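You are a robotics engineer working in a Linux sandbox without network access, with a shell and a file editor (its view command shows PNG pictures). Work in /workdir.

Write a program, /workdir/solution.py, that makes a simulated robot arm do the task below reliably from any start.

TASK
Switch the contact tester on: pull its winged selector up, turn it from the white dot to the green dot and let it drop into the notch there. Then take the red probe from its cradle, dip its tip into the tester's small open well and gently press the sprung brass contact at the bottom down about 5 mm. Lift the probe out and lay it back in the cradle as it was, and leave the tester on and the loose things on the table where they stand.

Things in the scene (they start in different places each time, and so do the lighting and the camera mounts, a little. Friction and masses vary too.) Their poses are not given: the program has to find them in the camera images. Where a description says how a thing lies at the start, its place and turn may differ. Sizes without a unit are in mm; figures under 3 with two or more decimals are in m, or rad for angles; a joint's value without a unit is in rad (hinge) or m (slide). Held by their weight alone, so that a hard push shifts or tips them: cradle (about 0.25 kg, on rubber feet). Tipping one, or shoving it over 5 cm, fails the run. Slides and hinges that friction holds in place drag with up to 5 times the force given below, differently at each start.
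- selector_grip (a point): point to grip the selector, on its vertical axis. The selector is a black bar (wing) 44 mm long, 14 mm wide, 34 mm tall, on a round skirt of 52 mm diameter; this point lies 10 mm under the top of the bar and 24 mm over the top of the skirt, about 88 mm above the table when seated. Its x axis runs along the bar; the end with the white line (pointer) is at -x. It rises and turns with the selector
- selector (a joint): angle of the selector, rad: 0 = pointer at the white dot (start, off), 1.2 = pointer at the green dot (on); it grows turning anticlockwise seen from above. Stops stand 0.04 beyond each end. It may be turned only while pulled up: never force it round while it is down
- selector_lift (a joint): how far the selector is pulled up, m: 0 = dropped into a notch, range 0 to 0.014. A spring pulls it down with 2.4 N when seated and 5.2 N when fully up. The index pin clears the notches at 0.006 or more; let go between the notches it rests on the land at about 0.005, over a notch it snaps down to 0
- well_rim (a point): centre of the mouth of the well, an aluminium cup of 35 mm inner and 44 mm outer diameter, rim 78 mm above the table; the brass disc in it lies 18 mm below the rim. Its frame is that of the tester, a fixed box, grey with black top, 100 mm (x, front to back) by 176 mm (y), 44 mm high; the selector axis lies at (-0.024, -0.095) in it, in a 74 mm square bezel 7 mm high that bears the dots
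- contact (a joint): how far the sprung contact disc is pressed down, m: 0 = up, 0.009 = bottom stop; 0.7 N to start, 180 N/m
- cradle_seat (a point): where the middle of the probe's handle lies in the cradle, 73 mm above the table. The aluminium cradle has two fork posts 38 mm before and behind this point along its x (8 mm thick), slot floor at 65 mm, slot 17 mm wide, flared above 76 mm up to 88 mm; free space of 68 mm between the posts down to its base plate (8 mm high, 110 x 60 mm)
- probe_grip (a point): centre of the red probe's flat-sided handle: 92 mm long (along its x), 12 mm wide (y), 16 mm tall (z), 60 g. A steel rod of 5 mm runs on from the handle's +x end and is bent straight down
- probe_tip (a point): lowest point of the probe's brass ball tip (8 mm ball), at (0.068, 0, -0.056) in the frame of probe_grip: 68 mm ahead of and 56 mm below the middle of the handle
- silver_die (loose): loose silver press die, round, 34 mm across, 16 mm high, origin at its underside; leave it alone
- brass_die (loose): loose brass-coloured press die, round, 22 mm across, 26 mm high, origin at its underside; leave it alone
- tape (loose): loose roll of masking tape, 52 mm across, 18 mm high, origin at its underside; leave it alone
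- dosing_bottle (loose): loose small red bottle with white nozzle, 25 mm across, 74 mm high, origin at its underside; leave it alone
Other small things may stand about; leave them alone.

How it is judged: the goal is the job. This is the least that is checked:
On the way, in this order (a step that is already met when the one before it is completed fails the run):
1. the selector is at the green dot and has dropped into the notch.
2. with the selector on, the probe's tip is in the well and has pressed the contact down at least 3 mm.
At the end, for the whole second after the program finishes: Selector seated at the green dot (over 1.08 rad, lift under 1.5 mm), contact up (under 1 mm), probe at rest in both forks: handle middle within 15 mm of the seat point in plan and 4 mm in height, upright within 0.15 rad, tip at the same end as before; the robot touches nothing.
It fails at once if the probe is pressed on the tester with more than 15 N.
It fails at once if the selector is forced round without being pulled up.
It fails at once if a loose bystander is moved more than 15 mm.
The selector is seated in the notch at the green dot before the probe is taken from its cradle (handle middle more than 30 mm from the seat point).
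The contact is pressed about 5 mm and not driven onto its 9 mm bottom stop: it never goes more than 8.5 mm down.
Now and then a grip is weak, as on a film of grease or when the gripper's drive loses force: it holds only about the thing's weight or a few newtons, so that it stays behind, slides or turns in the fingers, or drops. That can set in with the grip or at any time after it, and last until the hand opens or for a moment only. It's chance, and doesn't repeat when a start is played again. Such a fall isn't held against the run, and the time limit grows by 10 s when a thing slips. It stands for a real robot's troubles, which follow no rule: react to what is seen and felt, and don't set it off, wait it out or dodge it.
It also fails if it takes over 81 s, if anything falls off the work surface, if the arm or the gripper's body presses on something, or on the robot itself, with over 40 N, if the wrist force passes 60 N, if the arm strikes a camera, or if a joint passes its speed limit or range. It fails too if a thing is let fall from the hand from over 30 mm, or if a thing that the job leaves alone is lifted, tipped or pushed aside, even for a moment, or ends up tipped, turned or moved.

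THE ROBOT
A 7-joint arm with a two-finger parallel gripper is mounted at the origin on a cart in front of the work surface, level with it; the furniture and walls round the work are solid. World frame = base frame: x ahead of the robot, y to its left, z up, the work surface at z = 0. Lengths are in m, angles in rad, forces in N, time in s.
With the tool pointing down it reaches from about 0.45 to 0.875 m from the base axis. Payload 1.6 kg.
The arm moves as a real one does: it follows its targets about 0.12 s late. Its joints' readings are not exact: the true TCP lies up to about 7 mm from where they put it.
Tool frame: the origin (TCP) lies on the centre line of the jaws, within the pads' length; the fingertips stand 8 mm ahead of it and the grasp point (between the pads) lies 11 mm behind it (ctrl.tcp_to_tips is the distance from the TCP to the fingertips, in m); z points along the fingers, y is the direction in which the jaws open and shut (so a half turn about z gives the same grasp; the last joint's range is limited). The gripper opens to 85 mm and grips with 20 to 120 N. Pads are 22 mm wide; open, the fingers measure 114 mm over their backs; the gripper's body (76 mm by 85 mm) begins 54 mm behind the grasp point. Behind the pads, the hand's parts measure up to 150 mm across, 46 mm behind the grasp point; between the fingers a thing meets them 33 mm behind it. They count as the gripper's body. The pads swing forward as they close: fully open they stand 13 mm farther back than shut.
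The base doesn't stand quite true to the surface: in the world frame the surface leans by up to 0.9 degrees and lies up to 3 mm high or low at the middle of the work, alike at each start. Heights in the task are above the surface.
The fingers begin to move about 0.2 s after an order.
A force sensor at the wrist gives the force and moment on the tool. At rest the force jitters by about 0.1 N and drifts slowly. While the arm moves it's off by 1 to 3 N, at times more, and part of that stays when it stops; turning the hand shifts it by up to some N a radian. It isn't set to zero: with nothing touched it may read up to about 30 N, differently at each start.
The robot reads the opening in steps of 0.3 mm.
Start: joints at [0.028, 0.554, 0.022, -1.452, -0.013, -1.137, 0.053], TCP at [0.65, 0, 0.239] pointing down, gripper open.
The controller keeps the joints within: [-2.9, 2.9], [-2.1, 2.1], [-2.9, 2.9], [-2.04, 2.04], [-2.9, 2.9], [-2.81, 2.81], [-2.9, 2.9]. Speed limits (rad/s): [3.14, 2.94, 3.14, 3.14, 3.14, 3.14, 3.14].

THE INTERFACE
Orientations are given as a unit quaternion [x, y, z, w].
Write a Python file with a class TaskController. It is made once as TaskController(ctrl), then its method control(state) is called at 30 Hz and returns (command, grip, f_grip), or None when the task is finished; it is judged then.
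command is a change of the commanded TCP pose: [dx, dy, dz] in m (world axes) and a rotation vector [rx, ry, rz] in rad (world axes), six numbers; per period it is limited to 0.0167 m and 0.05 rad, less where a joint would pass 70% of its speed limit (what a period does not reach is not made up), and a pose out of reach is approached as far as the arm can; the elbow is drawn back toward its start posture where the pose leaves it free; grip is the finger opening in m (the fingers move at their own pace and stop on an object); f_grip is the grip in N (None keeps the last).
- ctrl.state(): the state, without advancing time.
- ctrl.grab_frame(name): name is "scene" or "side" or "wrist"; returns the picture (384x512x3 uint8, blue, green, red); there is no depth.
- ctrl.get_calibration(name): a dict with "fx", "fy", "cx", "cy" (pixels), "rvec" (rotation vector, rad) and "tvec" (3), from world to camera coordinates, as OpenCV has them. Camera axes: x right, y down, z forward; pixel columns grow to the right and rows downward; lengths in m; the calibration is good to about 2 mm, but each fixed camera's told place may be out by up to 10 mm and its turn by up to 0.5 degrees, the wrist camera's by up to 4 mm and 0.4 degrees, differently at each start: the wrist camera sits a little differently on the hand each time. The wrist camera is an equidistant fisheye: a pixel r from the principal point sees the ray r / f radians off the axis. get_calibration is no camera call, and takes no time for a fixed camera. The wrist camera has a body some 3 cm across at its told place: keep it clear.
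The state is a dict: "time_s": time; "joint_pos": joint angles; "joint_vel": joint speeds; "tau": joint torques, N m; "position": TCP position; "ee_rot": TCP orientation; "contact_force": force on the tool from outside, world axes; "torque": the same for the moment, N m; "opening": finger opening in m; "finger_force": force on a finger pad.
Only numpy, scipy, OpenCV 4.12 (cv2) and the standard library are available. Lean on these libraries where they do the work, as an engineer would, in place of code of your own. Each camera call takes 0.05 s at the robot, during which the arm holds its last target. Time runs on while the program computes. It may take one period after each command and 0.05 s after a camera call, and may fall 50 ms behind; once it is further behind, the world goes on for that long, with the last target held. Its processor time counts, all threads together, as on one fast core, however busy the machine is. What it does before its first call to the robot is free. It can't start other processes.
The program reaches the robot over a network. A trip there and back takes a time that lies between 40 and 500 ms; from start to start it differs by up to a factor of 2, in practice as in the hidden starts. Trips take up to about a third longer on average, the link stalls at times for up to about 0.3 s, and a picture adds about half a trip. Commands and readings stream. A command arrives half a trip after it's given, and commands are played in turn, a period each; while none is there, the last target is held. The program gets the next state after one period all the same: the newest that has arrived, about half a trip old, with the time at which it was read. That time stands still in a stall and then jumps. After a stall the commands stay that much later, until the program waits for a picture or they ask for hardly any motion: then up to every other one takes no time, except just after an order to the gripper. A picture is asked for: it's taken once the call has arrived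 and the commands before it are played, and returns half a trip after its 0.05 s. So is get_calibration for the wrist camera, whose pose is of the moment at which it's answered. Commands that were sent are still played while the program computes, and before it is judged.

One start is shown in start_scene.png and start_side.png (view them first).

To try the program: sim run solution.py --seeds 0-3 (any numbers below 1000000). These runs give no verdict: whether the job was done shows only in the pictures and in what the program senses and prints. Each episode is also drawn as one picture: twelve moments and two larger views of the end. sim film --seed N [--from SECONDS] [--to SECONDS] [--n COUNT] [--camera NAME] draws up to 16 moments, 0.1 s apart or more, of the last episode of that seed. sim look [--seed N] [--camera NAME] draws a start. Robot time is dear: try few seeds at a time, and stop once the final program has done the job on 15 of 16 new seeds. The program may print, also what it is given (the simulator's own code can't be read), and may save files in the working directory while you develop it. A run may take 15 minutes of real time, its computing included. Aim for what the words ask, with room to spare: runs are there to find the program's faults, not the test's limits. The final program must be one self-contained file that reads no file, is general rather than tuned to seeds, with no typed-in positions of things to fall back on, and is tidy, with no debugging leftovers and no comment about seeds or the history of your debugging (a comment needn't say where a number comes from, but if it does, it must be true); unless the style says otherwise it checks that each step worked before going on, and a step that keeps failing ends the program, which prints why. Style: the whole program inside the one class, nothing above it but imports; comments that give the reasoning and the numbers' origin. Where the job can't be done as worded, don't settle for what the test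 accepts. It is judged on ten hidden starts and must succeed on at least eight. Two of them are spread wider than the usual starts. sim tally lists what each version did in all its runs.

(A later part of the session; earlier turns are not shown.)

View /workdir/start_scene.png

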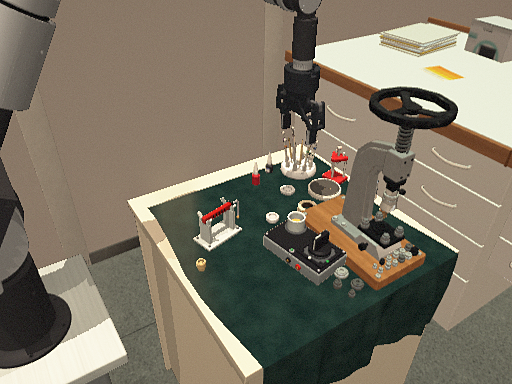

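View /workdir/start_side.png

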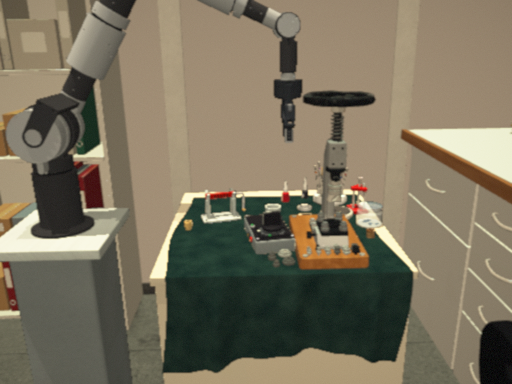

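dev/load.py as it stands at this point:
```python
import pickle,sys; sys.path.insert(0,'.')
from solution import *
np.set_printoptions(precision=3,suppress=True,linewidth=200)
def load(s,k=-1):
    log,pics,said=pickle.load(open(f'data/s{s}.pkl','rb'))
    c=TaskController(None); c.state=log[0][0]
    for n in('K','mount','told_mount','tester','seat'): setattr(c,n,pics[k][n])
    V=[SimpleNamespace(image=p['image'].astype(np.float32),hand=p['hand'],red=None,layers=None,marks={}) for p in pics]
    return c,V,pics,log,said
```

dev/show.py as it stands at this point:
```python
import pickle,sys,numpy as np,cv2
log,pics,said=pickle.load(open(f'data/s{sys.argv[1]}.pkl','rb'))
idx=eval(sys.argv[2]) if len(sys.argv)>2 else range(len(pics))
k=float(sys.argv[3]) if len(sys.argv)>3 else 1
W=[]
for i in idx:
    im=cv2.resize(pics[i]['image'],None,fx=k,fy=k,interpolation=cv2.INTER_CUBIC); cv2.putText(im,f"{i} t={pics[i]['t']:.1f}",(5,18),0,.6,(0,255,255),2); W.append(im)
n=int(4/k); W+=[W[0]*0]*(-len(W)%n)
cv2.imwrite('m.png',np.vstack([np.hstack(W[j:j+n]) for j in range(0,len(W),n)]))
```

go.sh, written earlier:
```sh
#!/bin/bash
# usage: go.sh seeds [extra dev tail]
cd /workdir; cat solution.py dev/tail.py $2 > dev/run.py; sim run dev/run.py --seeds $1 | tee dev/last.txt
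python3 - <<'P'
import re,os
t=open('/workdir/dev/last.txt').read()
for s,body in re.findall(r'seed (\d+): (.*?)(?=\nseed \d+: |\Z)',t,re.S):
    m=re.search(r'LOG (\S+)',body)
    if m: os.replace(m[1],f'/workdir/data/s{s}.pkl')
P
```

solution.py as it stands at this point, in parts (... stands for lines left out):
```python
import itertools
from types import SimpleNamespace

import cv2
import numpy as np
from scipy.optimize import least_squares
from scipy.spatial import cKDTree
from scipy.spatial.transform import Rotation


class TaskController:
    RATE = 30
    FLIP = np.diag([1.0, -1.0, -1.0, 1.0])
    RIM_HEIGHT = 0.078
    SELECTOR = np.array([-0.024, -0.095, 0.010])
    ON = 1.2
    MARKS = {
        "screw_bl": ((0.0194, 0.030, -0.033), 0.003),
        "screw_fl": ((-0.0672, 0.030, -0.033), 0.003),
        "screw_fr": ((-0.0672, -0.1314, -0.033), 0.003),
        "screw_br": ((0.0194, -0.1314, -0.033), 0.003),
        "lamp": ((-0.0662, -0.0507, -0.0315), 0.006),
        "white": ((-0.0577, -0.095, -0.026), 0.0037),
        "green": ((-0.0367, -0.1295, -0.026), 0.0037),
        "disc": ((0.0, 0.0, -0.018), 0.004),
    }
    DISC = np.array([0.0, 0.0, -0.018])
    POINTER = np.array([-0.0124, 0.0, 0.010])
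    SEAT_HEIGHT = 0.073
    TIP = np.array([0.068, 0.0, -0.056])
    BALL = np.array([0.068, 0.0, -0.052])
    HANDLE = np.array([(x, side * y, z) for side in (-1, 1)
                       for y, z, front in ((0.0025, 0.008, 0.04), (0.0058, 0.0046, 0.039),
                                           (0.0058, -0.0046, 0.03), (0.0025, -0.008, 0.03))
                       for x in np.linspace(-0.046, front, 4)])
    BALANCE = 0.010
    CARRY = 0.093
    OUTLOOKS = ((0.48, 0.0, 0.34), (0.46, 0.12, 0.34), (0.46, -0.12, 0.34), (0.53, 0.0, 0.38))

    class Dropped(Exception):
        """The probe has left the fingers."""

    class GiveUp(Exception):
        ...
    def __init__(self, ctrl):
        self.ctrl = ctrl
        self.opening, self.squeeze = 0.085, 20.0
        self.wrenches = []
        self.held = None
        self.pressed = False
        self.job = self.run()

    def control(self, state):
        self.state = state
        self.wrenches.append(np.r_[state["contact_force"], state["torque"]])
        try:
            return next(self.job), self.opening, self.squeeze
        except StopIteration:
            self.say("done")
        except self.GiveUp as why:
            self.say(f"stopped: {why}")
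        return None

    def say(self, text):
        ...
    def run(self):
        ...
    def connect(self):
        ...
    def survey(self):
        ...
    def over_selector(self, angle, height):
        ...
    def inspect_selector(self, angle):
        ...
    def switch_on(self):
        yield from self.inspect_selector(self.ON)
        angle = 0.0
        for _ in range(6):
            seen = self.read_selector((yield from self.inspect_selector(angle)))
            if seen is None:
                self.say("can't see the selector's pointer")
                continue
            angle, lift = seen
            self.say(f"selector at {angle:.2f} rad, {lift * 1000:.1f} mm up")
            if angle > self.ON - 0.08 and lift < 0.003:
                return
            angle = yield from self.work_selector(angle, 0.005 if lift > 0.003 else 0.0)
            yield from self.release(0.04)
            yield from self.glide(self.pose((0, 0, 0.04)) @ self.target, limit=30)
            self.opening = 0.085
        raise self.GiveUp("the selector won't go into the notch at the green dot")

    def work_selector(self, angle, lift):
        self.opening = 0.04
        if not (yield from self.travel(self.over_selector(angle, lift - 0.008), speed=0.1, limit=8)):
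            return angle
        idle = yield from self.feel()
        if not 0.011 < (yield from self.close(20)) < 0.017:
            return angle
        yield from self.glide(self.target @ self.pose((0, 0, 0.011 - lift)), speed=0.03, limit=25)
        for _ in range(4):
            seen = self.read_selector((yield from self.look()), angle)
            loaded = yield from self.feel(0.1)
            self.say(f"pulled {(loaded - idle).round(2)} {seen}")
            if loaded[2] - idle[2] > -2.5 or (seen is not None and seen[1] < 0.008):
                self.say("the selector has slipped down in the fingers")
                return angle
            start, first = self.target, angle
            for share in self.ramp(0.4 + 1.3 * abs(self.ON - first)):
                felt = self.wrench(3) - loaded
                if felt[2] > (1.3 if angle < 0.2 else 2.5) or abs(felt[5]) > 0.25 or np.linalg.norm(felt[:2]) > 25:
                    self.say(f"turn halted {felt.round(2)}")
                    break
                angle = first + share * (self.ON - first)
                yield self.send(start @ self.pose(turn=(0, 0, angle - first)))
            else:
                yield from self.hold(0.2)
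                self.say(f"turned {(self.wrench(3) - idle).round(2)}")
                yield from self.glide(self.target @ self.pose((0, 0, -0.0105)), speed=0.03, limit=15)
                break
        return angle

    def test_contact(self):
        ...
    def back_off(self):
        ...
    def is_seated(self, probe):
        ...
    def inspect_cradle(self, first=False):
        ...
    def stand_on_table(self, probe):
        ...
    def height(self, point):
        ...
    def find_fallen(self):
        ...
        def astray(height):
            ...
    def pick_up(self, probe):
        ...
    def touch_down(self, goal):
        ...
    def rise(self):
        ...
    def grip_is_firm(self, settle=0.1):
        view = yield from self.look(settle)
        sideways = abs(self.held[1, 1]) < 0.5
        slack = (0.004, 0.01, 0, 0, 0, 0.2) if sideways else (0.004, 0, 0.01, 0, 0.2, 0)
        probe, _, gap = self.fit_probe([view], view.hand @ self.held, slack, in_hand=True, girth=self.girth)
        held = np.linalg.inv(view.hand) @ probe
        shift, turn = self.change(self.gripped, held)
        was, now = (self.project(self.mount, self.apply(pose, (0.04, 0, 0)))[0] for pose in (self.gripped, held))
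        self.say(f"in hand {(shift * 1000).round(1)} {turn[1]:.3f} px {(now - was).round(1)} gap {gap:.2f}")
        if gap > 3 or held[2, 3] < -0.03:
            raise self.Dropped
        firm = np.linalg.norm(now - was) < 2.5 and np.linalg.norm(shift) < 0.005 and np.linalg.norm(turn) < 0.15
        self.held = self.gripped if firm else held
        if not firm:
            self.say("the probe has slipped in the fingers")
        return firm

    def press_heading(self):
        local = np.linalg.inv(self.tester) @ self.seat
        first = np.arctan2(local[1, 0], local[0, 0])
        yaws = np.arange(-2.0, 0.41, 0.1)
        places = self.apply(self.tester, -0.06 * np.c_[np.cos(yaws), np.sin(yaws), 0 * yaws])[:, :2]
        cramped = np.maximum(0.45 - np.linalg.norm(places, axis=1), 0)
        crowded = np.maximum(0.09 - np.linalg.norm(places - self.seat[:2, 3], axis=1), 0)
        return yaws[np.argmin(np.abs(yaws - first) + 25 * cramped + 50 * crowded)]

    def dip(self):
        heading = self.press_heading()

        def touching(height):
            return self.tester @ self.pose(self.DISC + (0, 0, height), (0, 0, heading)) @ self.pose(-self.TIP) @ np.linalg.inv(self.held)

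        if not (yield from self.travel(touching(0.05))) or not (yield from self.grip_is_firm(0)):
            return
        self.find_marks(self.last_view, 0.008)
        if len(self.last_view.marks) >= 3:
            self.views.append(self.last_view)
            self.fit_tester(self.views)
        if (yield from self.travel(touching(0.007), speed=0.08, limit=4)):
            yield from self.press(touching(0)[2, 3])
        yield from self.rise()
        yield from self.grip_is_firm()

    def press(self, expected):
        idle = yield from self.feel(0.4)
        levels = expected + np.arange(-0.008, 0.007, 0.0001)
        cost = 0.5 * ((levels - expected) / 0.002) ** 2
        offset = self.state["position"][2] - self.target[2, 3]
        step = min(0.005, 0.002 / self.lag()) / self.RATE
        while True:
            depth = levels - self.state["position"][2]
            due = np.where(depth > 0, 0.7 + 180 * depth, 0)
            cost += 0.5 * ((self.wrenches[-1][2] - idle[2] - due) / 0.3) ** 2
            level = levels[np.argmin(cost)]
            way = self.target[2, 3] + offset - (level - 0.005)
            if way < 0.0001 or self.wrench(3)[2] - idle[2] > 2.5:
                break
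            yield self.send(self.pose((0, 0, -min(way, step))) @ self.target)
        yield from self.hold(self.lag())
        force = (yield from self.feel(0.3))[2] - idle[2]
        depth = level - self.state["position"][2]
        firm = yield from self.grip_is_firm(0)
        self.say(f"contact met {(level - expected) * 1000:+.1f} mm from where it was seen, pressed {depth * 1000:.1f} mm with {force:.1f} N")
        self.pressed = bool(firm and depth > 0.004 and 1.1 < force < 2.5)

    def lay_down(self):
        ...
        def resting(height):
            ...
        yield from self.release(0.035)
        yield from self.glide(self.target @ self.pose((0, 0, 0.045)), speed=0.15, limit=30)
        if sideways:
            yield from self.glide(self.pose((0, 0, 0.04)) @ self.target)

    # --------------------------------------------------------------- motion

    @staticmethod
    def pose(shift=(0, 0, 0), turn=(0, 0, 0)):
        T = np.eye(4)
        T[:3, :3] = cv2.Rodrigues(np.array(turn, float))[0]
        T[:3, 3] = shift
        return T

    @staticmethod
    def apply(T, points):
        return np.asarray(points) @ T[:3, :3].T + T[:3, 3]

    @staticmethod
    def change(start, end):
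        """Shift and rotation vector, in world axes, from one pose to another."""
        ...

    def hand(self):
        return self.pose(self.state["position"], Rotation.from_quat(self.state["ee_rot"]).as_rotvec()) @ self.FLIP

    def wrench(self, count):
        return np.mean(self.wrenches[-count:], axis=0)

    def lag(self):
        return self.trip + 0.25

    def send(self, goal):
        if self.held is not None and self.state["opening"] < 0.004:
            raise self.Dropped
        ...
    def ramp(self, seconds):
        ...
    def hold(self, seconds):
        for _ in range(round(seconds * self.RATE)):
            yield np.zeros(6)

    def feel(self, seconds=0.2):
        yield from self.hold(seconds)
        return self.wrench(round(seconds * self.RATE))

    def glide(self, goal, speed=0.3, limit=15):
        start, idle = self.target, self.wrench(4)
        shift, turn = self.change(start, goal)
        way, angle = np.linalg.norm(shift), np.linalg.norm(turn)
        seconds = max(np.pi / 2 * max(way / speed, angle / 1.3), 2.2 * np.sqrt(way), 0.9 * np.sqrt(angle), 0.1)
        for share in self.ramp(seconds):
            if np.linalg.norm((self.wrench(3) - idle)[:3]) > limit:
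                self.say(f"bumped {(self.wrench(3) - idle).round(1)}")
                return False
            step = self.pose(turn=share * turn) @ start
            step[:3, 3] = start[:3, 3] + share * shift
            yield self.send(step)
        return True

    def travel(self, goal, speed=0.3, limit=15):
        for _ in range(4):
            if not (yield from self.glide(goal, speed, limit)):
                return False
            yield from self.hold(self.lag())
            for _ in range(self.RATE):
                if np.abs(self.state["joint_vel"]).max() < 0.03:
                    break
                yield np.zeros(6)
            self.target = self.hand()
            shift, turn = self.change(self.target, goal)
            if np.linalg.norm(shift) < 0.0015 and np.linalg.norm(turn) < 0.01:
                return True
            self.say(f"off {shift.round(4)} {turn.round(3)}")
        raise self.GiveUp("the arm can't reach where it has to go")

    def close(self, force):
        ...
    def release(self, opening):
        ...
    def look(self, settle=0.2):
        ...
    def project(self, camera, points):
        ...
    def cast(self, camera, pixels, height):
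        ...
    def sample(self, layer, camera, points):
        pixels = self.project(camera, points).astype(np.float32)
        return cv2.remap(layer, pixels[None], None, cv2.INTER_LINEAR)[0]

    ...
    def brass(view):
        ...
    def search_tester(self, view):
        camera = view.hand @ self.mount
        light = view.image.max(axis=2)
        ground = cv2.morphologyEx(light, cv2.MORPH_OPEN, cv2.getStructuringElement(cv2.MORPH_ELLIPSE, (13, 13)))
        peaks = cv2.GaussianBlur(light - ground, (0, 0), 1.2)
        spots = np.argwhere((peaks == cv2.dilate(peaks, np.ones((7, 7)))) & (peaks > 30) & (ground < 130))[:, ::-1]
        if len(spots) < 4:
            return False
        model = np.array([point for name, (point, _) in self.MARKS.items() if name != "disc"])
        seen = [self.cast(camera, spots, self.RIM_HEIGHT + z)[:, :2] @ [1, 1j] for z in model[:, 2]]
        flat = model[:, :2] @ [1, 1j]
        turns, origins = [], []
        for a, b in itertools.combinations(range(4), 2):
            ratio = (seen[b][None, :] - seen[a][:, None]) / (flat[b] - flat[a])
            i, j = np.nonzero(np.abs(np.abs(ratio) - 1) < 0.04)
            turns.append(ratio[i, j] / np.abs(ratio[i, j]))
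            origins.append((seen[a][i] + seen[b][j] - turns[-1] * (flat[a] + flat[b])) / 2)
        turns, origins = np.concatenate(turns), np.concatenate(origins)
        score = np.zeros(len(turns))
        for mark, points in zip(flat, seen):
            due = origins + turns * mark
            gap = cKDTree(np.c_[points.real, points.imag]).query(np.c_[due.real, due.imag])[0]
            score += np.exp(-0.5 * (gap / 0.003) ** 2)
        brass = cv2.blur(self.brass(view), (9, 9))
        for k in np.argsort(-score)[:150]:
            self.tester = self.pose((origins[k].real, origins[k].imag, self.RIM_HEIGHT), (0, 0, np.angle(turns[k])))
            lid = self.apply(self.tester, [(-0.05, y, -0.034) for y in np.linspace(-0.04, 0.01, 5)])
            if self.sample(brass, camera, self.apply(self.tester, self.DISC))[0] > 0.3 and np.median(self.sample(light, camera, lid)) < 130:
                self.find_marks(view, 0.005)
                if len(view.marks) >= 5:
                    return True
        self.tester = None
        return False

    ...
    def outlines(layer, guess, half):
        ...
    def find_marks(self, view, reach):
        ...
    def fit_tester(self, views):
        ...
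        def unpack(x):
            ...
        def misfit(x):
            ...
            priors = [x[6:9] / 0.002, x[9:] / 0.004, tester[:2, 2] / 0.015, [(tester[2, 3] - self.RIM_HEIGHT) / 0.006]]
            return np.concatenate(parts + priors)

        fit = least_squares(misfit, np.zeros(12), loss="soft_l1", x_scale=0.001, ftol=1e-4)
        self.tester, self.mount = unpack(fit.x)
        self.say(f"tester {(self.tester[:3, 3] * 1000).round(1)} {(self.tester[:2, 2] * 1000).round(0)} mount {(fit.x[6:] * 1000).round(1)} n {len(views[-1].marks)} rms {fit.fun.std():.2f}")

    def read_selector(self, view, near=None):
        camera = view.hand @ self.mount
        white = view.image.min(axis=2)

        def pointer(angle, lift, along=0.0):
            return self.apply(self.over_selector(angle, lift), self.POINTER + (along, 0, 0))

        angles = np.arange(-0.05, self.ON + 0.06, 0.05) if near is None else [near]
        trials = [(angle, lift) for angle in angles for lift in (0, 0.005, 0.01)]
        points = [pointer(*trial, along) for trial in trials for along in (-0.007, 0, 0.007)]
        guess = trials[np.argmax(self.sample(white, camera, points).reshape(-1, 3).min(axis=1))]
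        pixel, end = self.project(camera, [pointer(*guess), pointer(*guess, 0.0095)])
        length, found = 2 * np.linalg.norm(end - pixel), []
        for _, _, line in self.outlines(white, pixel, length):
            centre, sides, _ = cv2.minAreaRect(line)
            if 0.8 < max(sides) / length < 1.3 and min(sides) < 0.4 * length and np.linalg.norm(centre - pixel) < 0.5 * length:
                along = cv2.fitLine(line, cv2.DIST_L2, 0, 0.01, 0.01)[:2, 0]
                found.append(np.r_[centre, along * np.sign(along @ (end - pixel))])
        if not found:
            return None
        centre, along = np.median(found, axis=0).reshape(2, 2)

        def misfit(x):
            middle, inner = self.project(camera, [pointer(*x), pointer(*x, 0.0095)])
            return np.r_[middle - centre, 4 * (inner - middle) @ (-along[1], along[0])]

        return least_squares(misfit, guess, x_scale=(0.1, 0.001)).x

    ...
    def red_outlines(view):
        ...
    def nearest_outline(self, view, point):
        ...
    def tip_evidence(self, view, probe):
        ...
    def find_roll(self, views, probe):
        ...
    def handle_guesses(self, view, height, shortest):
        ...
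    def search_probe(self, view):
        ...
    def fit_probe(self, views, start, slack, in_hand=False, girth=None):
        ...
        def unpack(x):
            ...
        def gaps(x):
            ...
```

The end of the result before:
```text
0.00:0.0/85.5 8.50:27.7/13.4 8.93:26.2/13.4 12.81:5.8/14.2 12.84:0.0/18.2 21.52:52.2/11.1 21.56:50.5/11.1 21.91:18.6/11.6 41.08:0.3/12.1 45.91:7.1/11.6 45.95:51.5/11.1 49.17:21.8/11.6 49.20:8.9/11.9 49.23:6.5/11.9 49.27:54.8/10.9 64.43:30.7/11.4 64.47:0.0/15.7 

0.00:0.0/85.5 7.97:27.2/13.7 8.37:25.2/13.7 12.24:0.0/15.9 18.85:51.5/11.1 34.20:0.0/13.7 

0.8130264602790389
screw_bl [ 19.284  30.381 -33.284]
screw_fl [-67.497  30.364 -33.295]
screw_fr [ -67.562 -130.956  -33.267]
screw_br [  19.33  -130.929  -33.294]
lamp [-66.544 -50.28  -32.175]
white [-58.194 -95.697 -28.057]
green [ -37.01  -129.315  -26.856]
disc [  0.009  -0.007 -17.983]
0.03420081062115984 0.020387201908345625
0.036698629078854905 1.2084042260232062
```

```bash
cd /workdir; python3 - <<'E'
s=open('solution.py').read()
a=s.index("    MARKS = {"); b=s.index("    DISC =")
s=s[:a]+'''    MARKS = {
        "screw back left": ((0.0193, 0.0304, -0.0333), 0.003),
        "screw front left": ((-0.0675, 0.0304, -0.0333), 0.003),
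        "screw front right": ((-0.0675, -0.1309, -0.0333), 0.003),
        "screw back right": ((0.0193, -0.1309, -0.0333), 0.003),
        "lamp": ((-0.0665, -0.0503, -0.0322), 0.006),
        "green dot": ((-0.037, -0.1293, -0.0269), 0.0037),
        "disc": ((0.0, 0.0, -0.018), 0.004),
    }
'''+s[b:]
s=s.replace("    POINTER = np.array([-0.0124, 0.0, 0.010])\n","    POINTER = np.array([-0.003, 0.0, 0.010])\n")
s=s.replace("if len(view.marks) >= 5:","if len(view.marks) >= 4:")
a=s.index("    def read_selector"); b=s.index("    @staticmethod\n    def red_outlines")
s=s[:a]+'''    def read_selector(self, view, near=None):
        line = [(x, 0, 0) for x in (-0.0008, -0.004, -0.008, -0.012, -0.015)]
        beyond = [(x, 0, 0) for x in (0.0008, 0.003)]
        flanks = [(x, y, 0) for x in (-0.003, -0.009, -0.014) for y in (-0.0028, 0.0028)]
        pattern = self.POINTER + np.array(line + beyond + flanks)
        angles = np.arange(-0.06, self.ON + 0.07, 0.02) if near is None else near + np.arange(-0.06, 0.07, 0.02)
        lifts = np.arange(-0.003, 0.0151, 0.0005)
        turned = np.array([self.apply(self.over_selector(angle, 0), pattern) for angle in angles])
        points = turned[:, None] + lifts[:, None, None] * self.tester[:3, 2]
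        white = np.log(cv2.GaussianBlur(view.image.min(axis=2), (0, 0), 0.7) + 20)
        seen = self.sample(white, view.hand @ self.mount, points).reshape(len(angles), len(lifts), -1)
        bright, dark = seen[..., :len(line)], seen[..., len(line):]
        worst = bright.min(axis=2) - dark.max(axis=2)
        score = worst + bright.mean(axis=2) - dark.mean(axis=2)
        i, j = np.unravel_index(np.argmax(score), score.shape)
        self.say(f"pointer {worst[i, j]:.2f} {score[i, j]:.2f}")
        return (angles[i], lifts[j]) if worst[i, j] > 0.15 else None

'''+s[b:]
s=s.replace('''        pixels = self.project(camera, points).astype(np.float32)
        return cv2.remap(layer, pixels[None], None, cv2.INTER_LINEAR)[0]''','''        return map_coordinates(layer, self.project(camera, points).T[::-1], order=1)''').replace("from scipy.optimize","from scipy.ndimage import map_coordinates\nfrom scipy.optimize")
open('solution.py','w').write(s)
E
cat > dev/t5.py <<'E'
from load import *
import time
for s in map(int,sys.argv[1:]):
    c,V,pics,log,said=load(s); c.mount=c.told_mount; print(s,c.search_tester(V[0])); c.views=[V[0]]; c.fit_tester(c.views)
    for i in range(1,6 if s==1 else 5):
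        v=V[i]
        if pics[i]['opening']>.06:
            c.find_marks(v,.008); c.views.append(v); c.fit_tester(c.views)
        t=time.time(); print('   ',i,np.array(c.read_selector(v,None if pics[i]['opening']>.06 else 0)),round(time.time()-t,3))
E
python3 dev/t5.py 0 1 14 18
```

```text
0 True
  0.0 s  tester [485.5 191.   77.4] [-9. -4.] mount [ 0.   0.  -0.1 -0.6  0.2  0.1] n 5 rms 0.23
  0.0 s  tester [490.3 190.7  78.1] [-12.  -4.] mount [-0.4 -2.9 -0.5  2.3  0.3  0.6] n 7 rms 0.37
  0.0 s  pointer 0.88 1.98
    1 [0.02  0.002] 0.02
  0.0 s  tester [489.3 190.8  78.1] [-16.  -3.] mount [-1.7 -2.8 -0.4  1.2  2.6  0.6] n 6 rms 0.39
  0.0 s  pointer 0.86 2.02
    2 [0.04 0.  ] 0.015
  0.0 s  pointer 0.78 2.03
    3 [0.06  0.011] 0.01
  0.0 s  tester [489.2 190.7  78. ] [-16.  -3.] mount [-1.7 -2.7 -0.4  1.4  2.8  0.3] n 6 rms 0.42
  0.0 s  pointer 1.00 2.18
    4 [1.2   0.001] 0.016
1 True
  0.0 s  tester [576.3 -90.8  78. ] [-8.  2.] mount [ 0.   0.  -0.  -0.5 -0.2 -0. ] n 7 rms 0.27
  0.0 s  tester [578.8 -93.9  79.5] [-20.   5.] mount [ 2.1 -1.9 -0.2  1.9  2.5  1. ] n 7 rms 0.39
  0.0 s  pointer 0.62 1.57
    1 [0.02  0.002] 0.018
  0.0 s  tester [578.7 -94.   79.5] [-22.   4.] mount [ 2.  -1.9 -0.2  1.9  3.   0.8] n 7 rms 0.36
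  0.0 s  pointer 0.94 2.15
    2 [ 0.04  -0.001] 0.016
  0.0 s  pointer 1.17 2.51
    3 [0.04  0.001] 0.01
  0.0 s  pointer 1.18 2.52
    4 [0.04 0.01] 0.01
  0.0 s  tester [578.7 -94.   79.7] [-23.   4.] mount [ 2.1 -1.8 -0.3  2.2  2.8  0.9] n 6 rms 0.37
  0.0 s  pointer 0.81 1.81
    5 [1.22  0.001] 0.015
14 True
  0.0 s  tester [426.1 -34.2  75.3] [-15.  -2.] mount [ 0.   0.1 -0.3 -0.9  0.1  0. ] n 7 rms 0.31
  0.0 s  tester [430.2 -33.6  77. ] [-15.  -2.] mount [-0.3 -2.  -0.5  1.9  0.2 -0.5] n 7 rms 0.32
  0.0 s  pointer 0.83 1.81
    1 [0.02  0.002] 0.014
  0.0 s  tester [429.5 -33.6  76.8] [-16.  -0.] mount [-1.3 -2.2 -0.6  0.5  1.7  0. ] n 6 rms 0.34
  0.0 s  pointer 0.62 1.44
    2 [0.04  0.001] 0.014
  0.0 s  pointer 0.60 1.41
    3 [0.06  0.012] 0.009
  0.0 s  tester [429.3 -33.6  76.7] [-17.   0.] mount [-1.3 -2.1 -0.5  0.4  1.8 -0.4] n 6 rms 0.42
  0.0 s  pointer 0.87 1.91
    4 [1.2   0.001] 0.014
18 True
  0.0 s  tester [455.1 -63.1  78.1] [-6. -3.] mount [-0.  -0.   0.  -0.4  0.2  0.1] n 7 rms 0.22
  0.0 s  tester [459.8 -61.9  79. ] [-10.  -2.] mount [-0.9 -2.7 -0.4  3.   0.1 -0.9] n 6 rms 0.39
  0.0 s  pointer 0.96 2.09
    1 [0.    0.002] 0.015
  0.0 s  tester [459.  -62.   78.8] [-16.   1.] mount [-1.5 -2.5 -0.4  2.1  1.7 -1.2] n 7 rms 0.73
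  0.0 s  pointer 0.47 1.43
    2 [0.02  0.001] 0.017
  0.0 s  pointer 1.08 2.34
    3 [0.02  0.011] 0.01
  0.0 s  tester [458.8 -62.   78.6] [-17.   0.] mount [-1.4 -2.7 -0.   1.4  1.4 -2.3] n 4 rms 0.78
  0.0 s  pointer 0.88 2.02
    4 [1.18  0.002] 0.016
```

```bash
cd /workdir; python3 - <<'E'
s=open('solution.py').read()
def rep(a,b):
    global s
    assert s.count(a)==1,(a,s.count(a)); s=s.replace(a,b)
rep("np.array([-0.003, 0.0, 0.010])","np.array([-0.0034, 0.0, 0.010])")
rep("BALANCE = 0.010","BALANCE = 0.006")
rep('''            if angle > self.ON - 0.08 and lift < 0.003:
                return
            angle = yield from self.work_selector(angle, 0.005 if lift > 0.003 else 0.0)
''','''            seated = lift < 0.0028
            if seated and angle > self.ON - 0.1:
                return
            if seated and angle < 0.2:
                angle = yield from self.work_selector(0.0, 0.0)
            else:
                angle = yield from self.work_selector(min(angle, self.ON), 0.005)
''')
rep("if loaded[2] - idle[2] > -2.5 or (seen is not None and seen[1] < 0.008):","if self.grip_is_weak() or loaded[2] - idle[2] > -2.5 or (seen is not None and seen[1] < 0.008):")
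rep("if felt[2] > (1.3","if self.grip_is_weak(1) or felt[2] > (1.3")
rep("        self.wrenches = []\n","        self.wrenches, self.pinches = [], []\n")
rep('''        try:
            return next(self.job)''','''        self.pinches.append(state["finger_force"])
        try:
            return next(self.job)''')
rep('''    def lag(self):''','''    def grip_is_weak(self, count=6):
        return max(self.pinches[-count:]) < 0.6 * self.squeeze

    def lag(self):''')
rep('''        if not firm:
            self.say("the probe has slipped in the fingers")
        return firm
''','''        if not firm or self.grip_is_weak():
            self.say("the grip has gone weak" if firm else "the probe has slipped in the fingers")
            return False
        return True
''')
rep('''        cramped = np.maximum(0.45 - np.linalg.norm(places, axis=1), 0)
''','''        reach = np.linalg.norm(places, axis=1)
        cramped = 80 * np.maximum(0.415 - reach, 0) + 10 * np.maximum(0.46 - reach, 0)
        wound = np.abs(yaws + np.arctan2(self.tester[1, 0], self.tester[0, 0]) - np.arctan2(places[:, 1], places[:, 0])) > 2.3
''')
rep("25 * cramped + 50 * crowded","cramped + 50 * crowded + 100 * wound")
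rep("if not (yield from self.travel(touching(0.05))) or","if not (yield from self.travel(touching(0.05), stop=self.grip_is_weak)) or")
rep("def glide(self, goal, speed=0.3, limit=15):","def glide(self, goal, speed=0.3, limit=15, stop=None):")
rep("def travel(self, goal, speed=0.3, limit=15):","def travel(self, goal, speed=0.3, limit=15, stop=None):")
rep("self.glide(goal, speed, limit))","self.glide(goal, speed, limit, stop))")
rep('''            if np.linalg.norm((self.wrench(3) - idle)[:3]) > limit:
''','''            if stop is not None and stop():
                return False
            if np.linalg.norm((self.wrench(3) - idle)[:3]) > limit:
''')
a=s.index("        offset = self.state[\"position\"][2] - self.target"); b=s.index("        firm = yield from self.grip_is_firm(0)\n        self.say(f\"contact met")
s=s[:a]+'''        step = min(0.005, 0.002 / self.lag()) / self.RATE
        for _ in range(3):
            offset = self.state["position"][2] - self.target[2, 3]
            while not self.grip_is_weak() and self.wrench(3)[2] - idle[2] < 2.5:
                depth = levels - self.state["position"][2]
                due = np.where(depth > 0, 0.7 + 180 * depth, 0)
                cost += 0.5 * ((self.wrenches[-1][2] - idle[2] - due) / 0.3) ** 2
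                way = self.target[2, 3] + offset - (levels[np.argmin(cost)] - 0.0053)
                if way < 0.0001:
                    break
                yield self.send(self.pose((0, 0, -min(way, step))) @ self.target)
            yield from self.hold(self.lag())
            force = (yield from self.feel(0.3))[2] - idle[2]
            level = levels[np.argmin(cost)]
            depth = level - self.state["position"][2]
            if depth > 0.0046 or force > 1.9 or self.grip_is_weak():
                break
'''+s[b:]
open('solution.py','w').write(s)
E
cat > dev/inj.py <<'E'
_B2 = TaskController
class TaskController(_B2):
    _n = None; _done = False
    def dip(self):
        if not self._done: self._n = -(8 + _os.urandom(1)[0] % 45); self._done = True; self.say(f'INJECT in {-self._n}')
        yield from super().dip()
    def grip_is_weak(self, count=6):
        return False if self._n is not None and self._n < 30 else super().grip_is_weak(count)
    def control(self, state):
        out = super().control(state)
        if self._n is not None and out is not None:
            self._n += 1
            if 0 <= self._n < 4: out = (out[0], 0.016, out[2])
        return out
E
cat > f.sh <<'E'
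grep -v "tester \[\|pointer \|closed to\|LOG\|drawn\|printed" dev/last.txt
E
./go.sh 2,3 dev/inj.py >/dev/null; sh f.sh
```

```text
seed 2: stopped at 81.00 s: out of time (81.0 s, 0.43 s of it while the program computed)
  peaks (forces smoothed over 0.04 s; joint_speed as a share of its limit): {'wrist_N': 27.38, 'joint_speed': 0.67}
      1.6 s  probe evidence [3.0, 0.1]
      7.9 s  selector at 0.02 rad, -0.5 mm up
     11.4 s  pulled [ 1.89 -4.95 -5.14 -0.93 -0.36 -0.  ] (np.float64(0.04000000000000002), np.float64(0.010499999999999999))
     13.5 s  turned [-0.46 -2.75 -5.14 -0.77  0.36 -0.07]
     16.5 s  selector at 1.20 rad, -0.5 mm up
     19.0 s  cradle [0.0042 0.0017 0.0009] gap 0.41 roll 0.00 3.00
     21.4 s  held [-0.0072  0.0005  0.0118] girth 1.00 gap 0.44
     22.1 s  in hand [ 0. -0. -0.] -0.002 px [-0.  -0.1] gap 0.42
     23.3 s  in hand [ 1.2 -0.  -0.1] -0.061 px [-0.8 -0.9] gap 0.27
     23.3 s  INJECT in 50
     26.8 s  in hand [0. 0. 0.] -0.000 px [-0. -0.] gap inf
     26.8 s  the probe has dropped out of the fingers
     32.8 s  probe found at [0.384 0.202 0.005] [-1.8  -0.04 -3.01] gap 0.57 [0.0, 2.41]
     41.2 s  held [-0.0024 -0.0001 -0.0051] girth 0.97 gap 2.20
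     41.9 s  in hand [-0.1  0.  -0.5] 0.011 px [ 0.2 -0.2] gap 2.26
     43.2 s  in hand [-0.3  0.  -1.3] -0.038 px [-0.1  0.6] gap 2.21
     47.4 s  off [-0.0129 -0.0235  0.0011] [ 0.046 -0.136  0.194]
     49.4 s  in hand [ 0.4 -0.   0.8] -0.050 px [-0.6  0.5] gap 2.25
     53.4 s  short -0.0003
     56.7 s  gap 1.33
     62.6 s  probe found at [ 0.465 -0.146  0.074] [-0.5  -0.01 -0.32] gap 1.01 [2.81, 0.09]
     65.7 s  held [-0.0072 -0.      0.0119] girth 1.16 gap 0.88
     66.3 s  in hand [-0.  0.  0.] 0.001 px [0. 0.] gap 0.95
     67.5 s  in hand [ 0.4 -0.  -0.1] -0.021 px [-0.2 -0.3] gap 0.85
     68.5 s  in hand [ 1.4 -0.   0.1] -0.066 px [-0.9 -1. ] gap 0.71
     71.1 s  bumped [-0.3  0.3  6.   0.1  0.1 -0. ]
     71.4 s  short 0.0023
     73.7 s  cradle [ 0.0009 -0.0015  0.0005] gap 0.41 roll 0.00 3.00
     76.1 s  held [-0.0066  0.0004  0.0126] girth 1.00 gap 0.45
     76.7 s  in hand [ 0.1 -0.   0.1] -0.003 px [-0.1 -0. ] gap 0.42
     77.9 s  in hand [ 1.2 -0.  -0.1] -0.066 px [-0.8 -0.9] gap 0.27
seed 3: ran (34.03 s, 0.12 s of it while the program computed)
  peaks (forces smoothed over 0.04 s; joint_speed as a share of its limit): {'wrist_N': 9.0, 'joint_speed': 0.48}
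      1.5 s  probe evidence [2.87, 0.0]
      7.7 s  selector at 0.04 rad, -1.0 mm up
     11.0 s  pulled [ 2.49 -3.89 -5.38 -0.73 -0.48 -0.01] (np.float64(0.04000000000000002), np.float64(0.011))
     13.1 s  turned [-0.66 -3.04 -5.21 -0.7   0.04 -0.05]
     15.7 s  selector at 1.18 rad, -0.5 mm up
     18.3 s  cradle [ 0.0025 -0.     -0.0003] gap 0.28 roll 0.00 3.00
     20.5 s  held [-0.0071 -0.      0.0117] girth 1.03 gap 0.40
     21.2 s  in hand [ 0. -0.  0.] -0.004 px [-0.  0.] gap 0.31
     22.3 s  in hand [ 0.2 -0.   0.3] -0.008 px [-0.2 -0. ] gap 0.24
     22.3 s  INJECT in 21
     23.7 s  in hand [-3.860e+01  1.000e-01 -1.879e+02] -0.611 px [22.2 -4. ] gap 7.00
     23.7 s  the probe has dropped out of the fingers
     32.7 s  stopped: can't see where the probe has fallen
2 run
```

```bash
cd /workdir; python3 dev/show.py 3 "range(8,len(pics))"; cp m.png w.png; python3 dev/show.py 2 "range(9,25)"
```

View /workdir/m.png

View /workdir/w.png

```text
Traceback (most recent call last):
  File "/workdir/dev/show.py", line 2, in <module>
    log,pics,said=pickle.load(open(f'data/s{sys.argv[1]}.pkl','rb'))
                              ~~~~^^^^^^^^^^^^^^^^^^^^^^^^^^^^^^^^^
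FileNotFoundError: [Errno 2] No such file or directory: 'data/s2.pkl'
```

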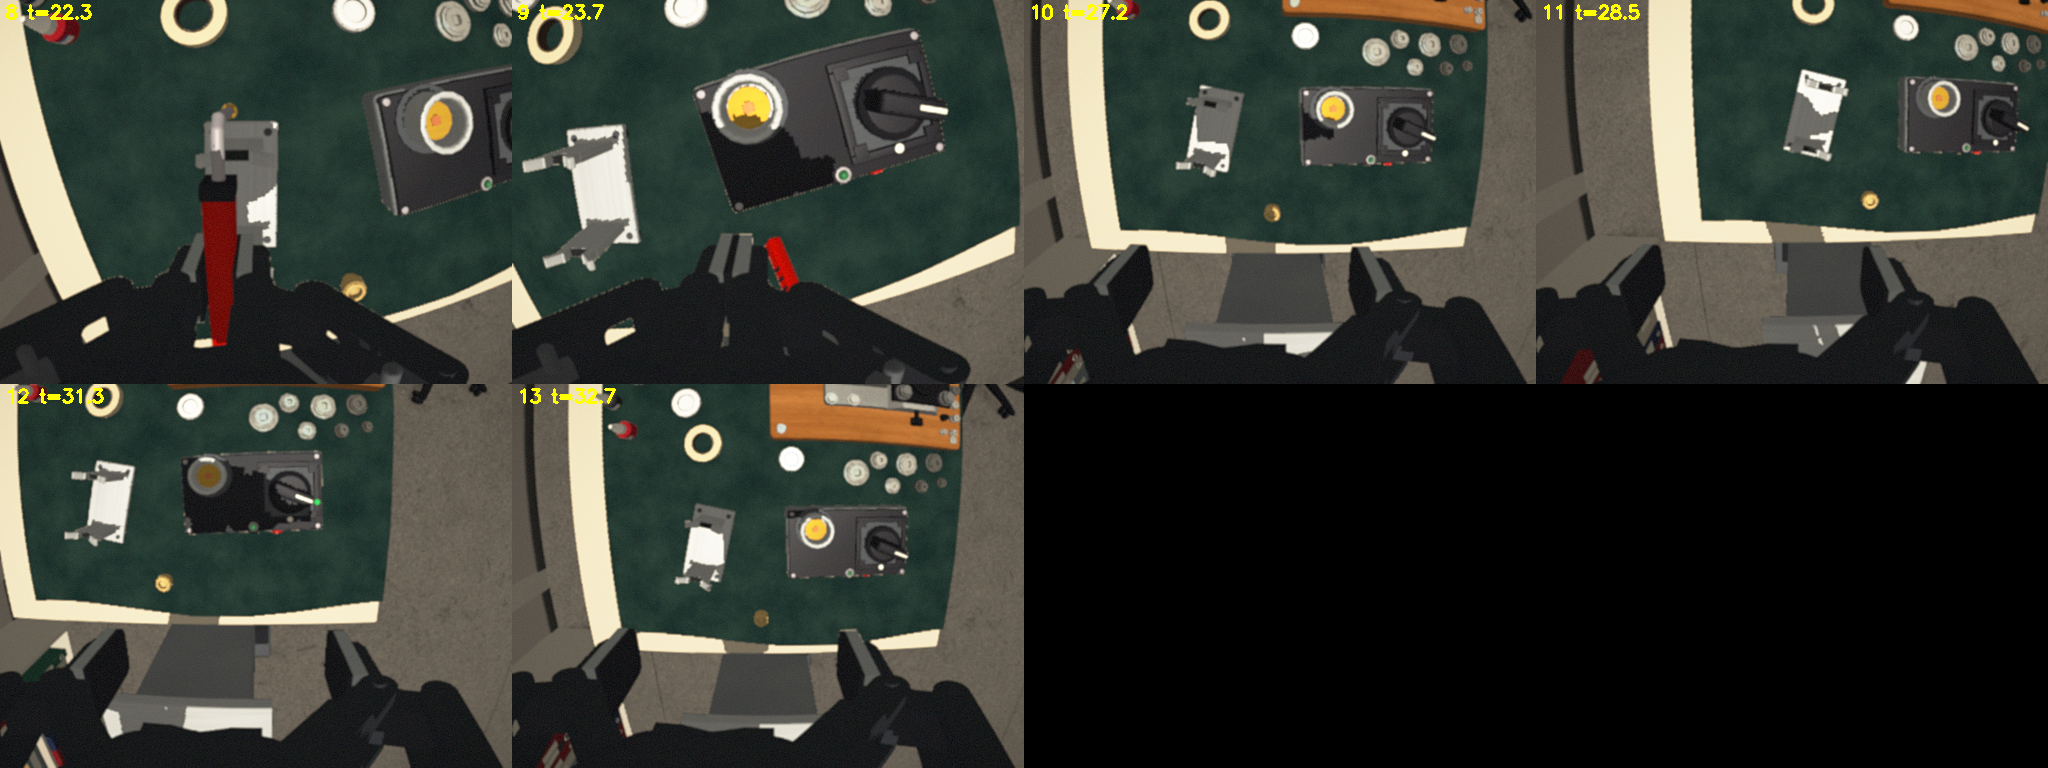

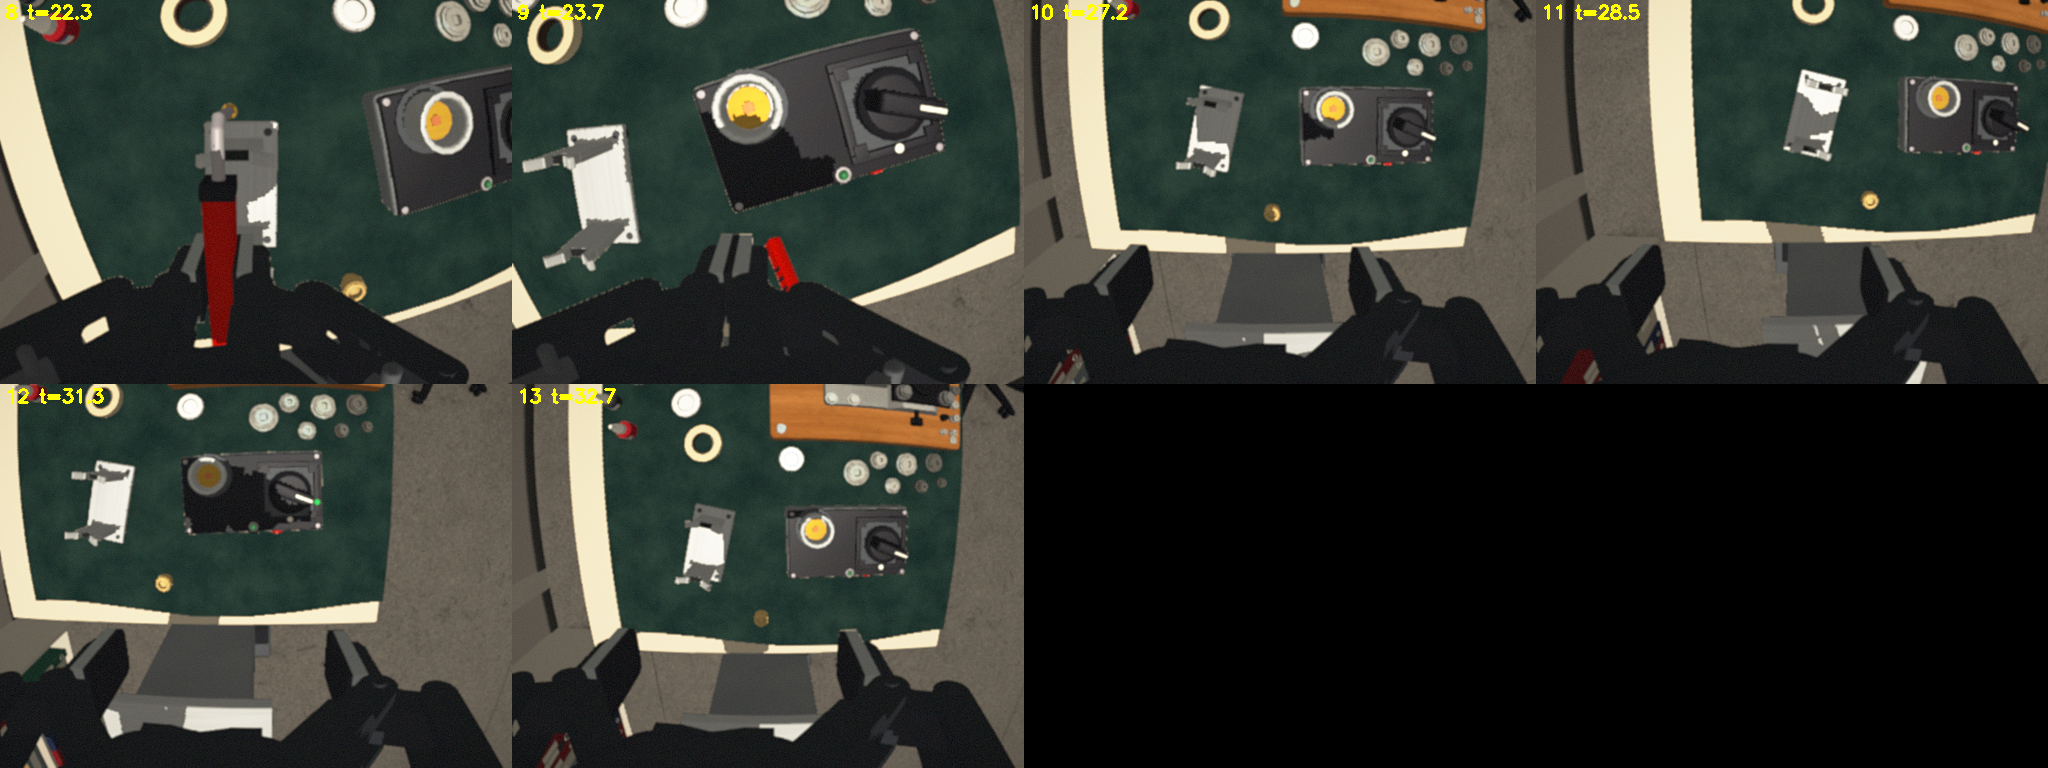

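```bash
cd /workdir; sim film --seed 3 --from 22.8 --to 25.8 --n 12 --camera scene; sim film --seed 2 --from 36 --to 66 --n 16 --camera scene
```

```text
picture: /workdir/pics/part_0_3.png
picture: /workdir/pics/part_1_2.png
```

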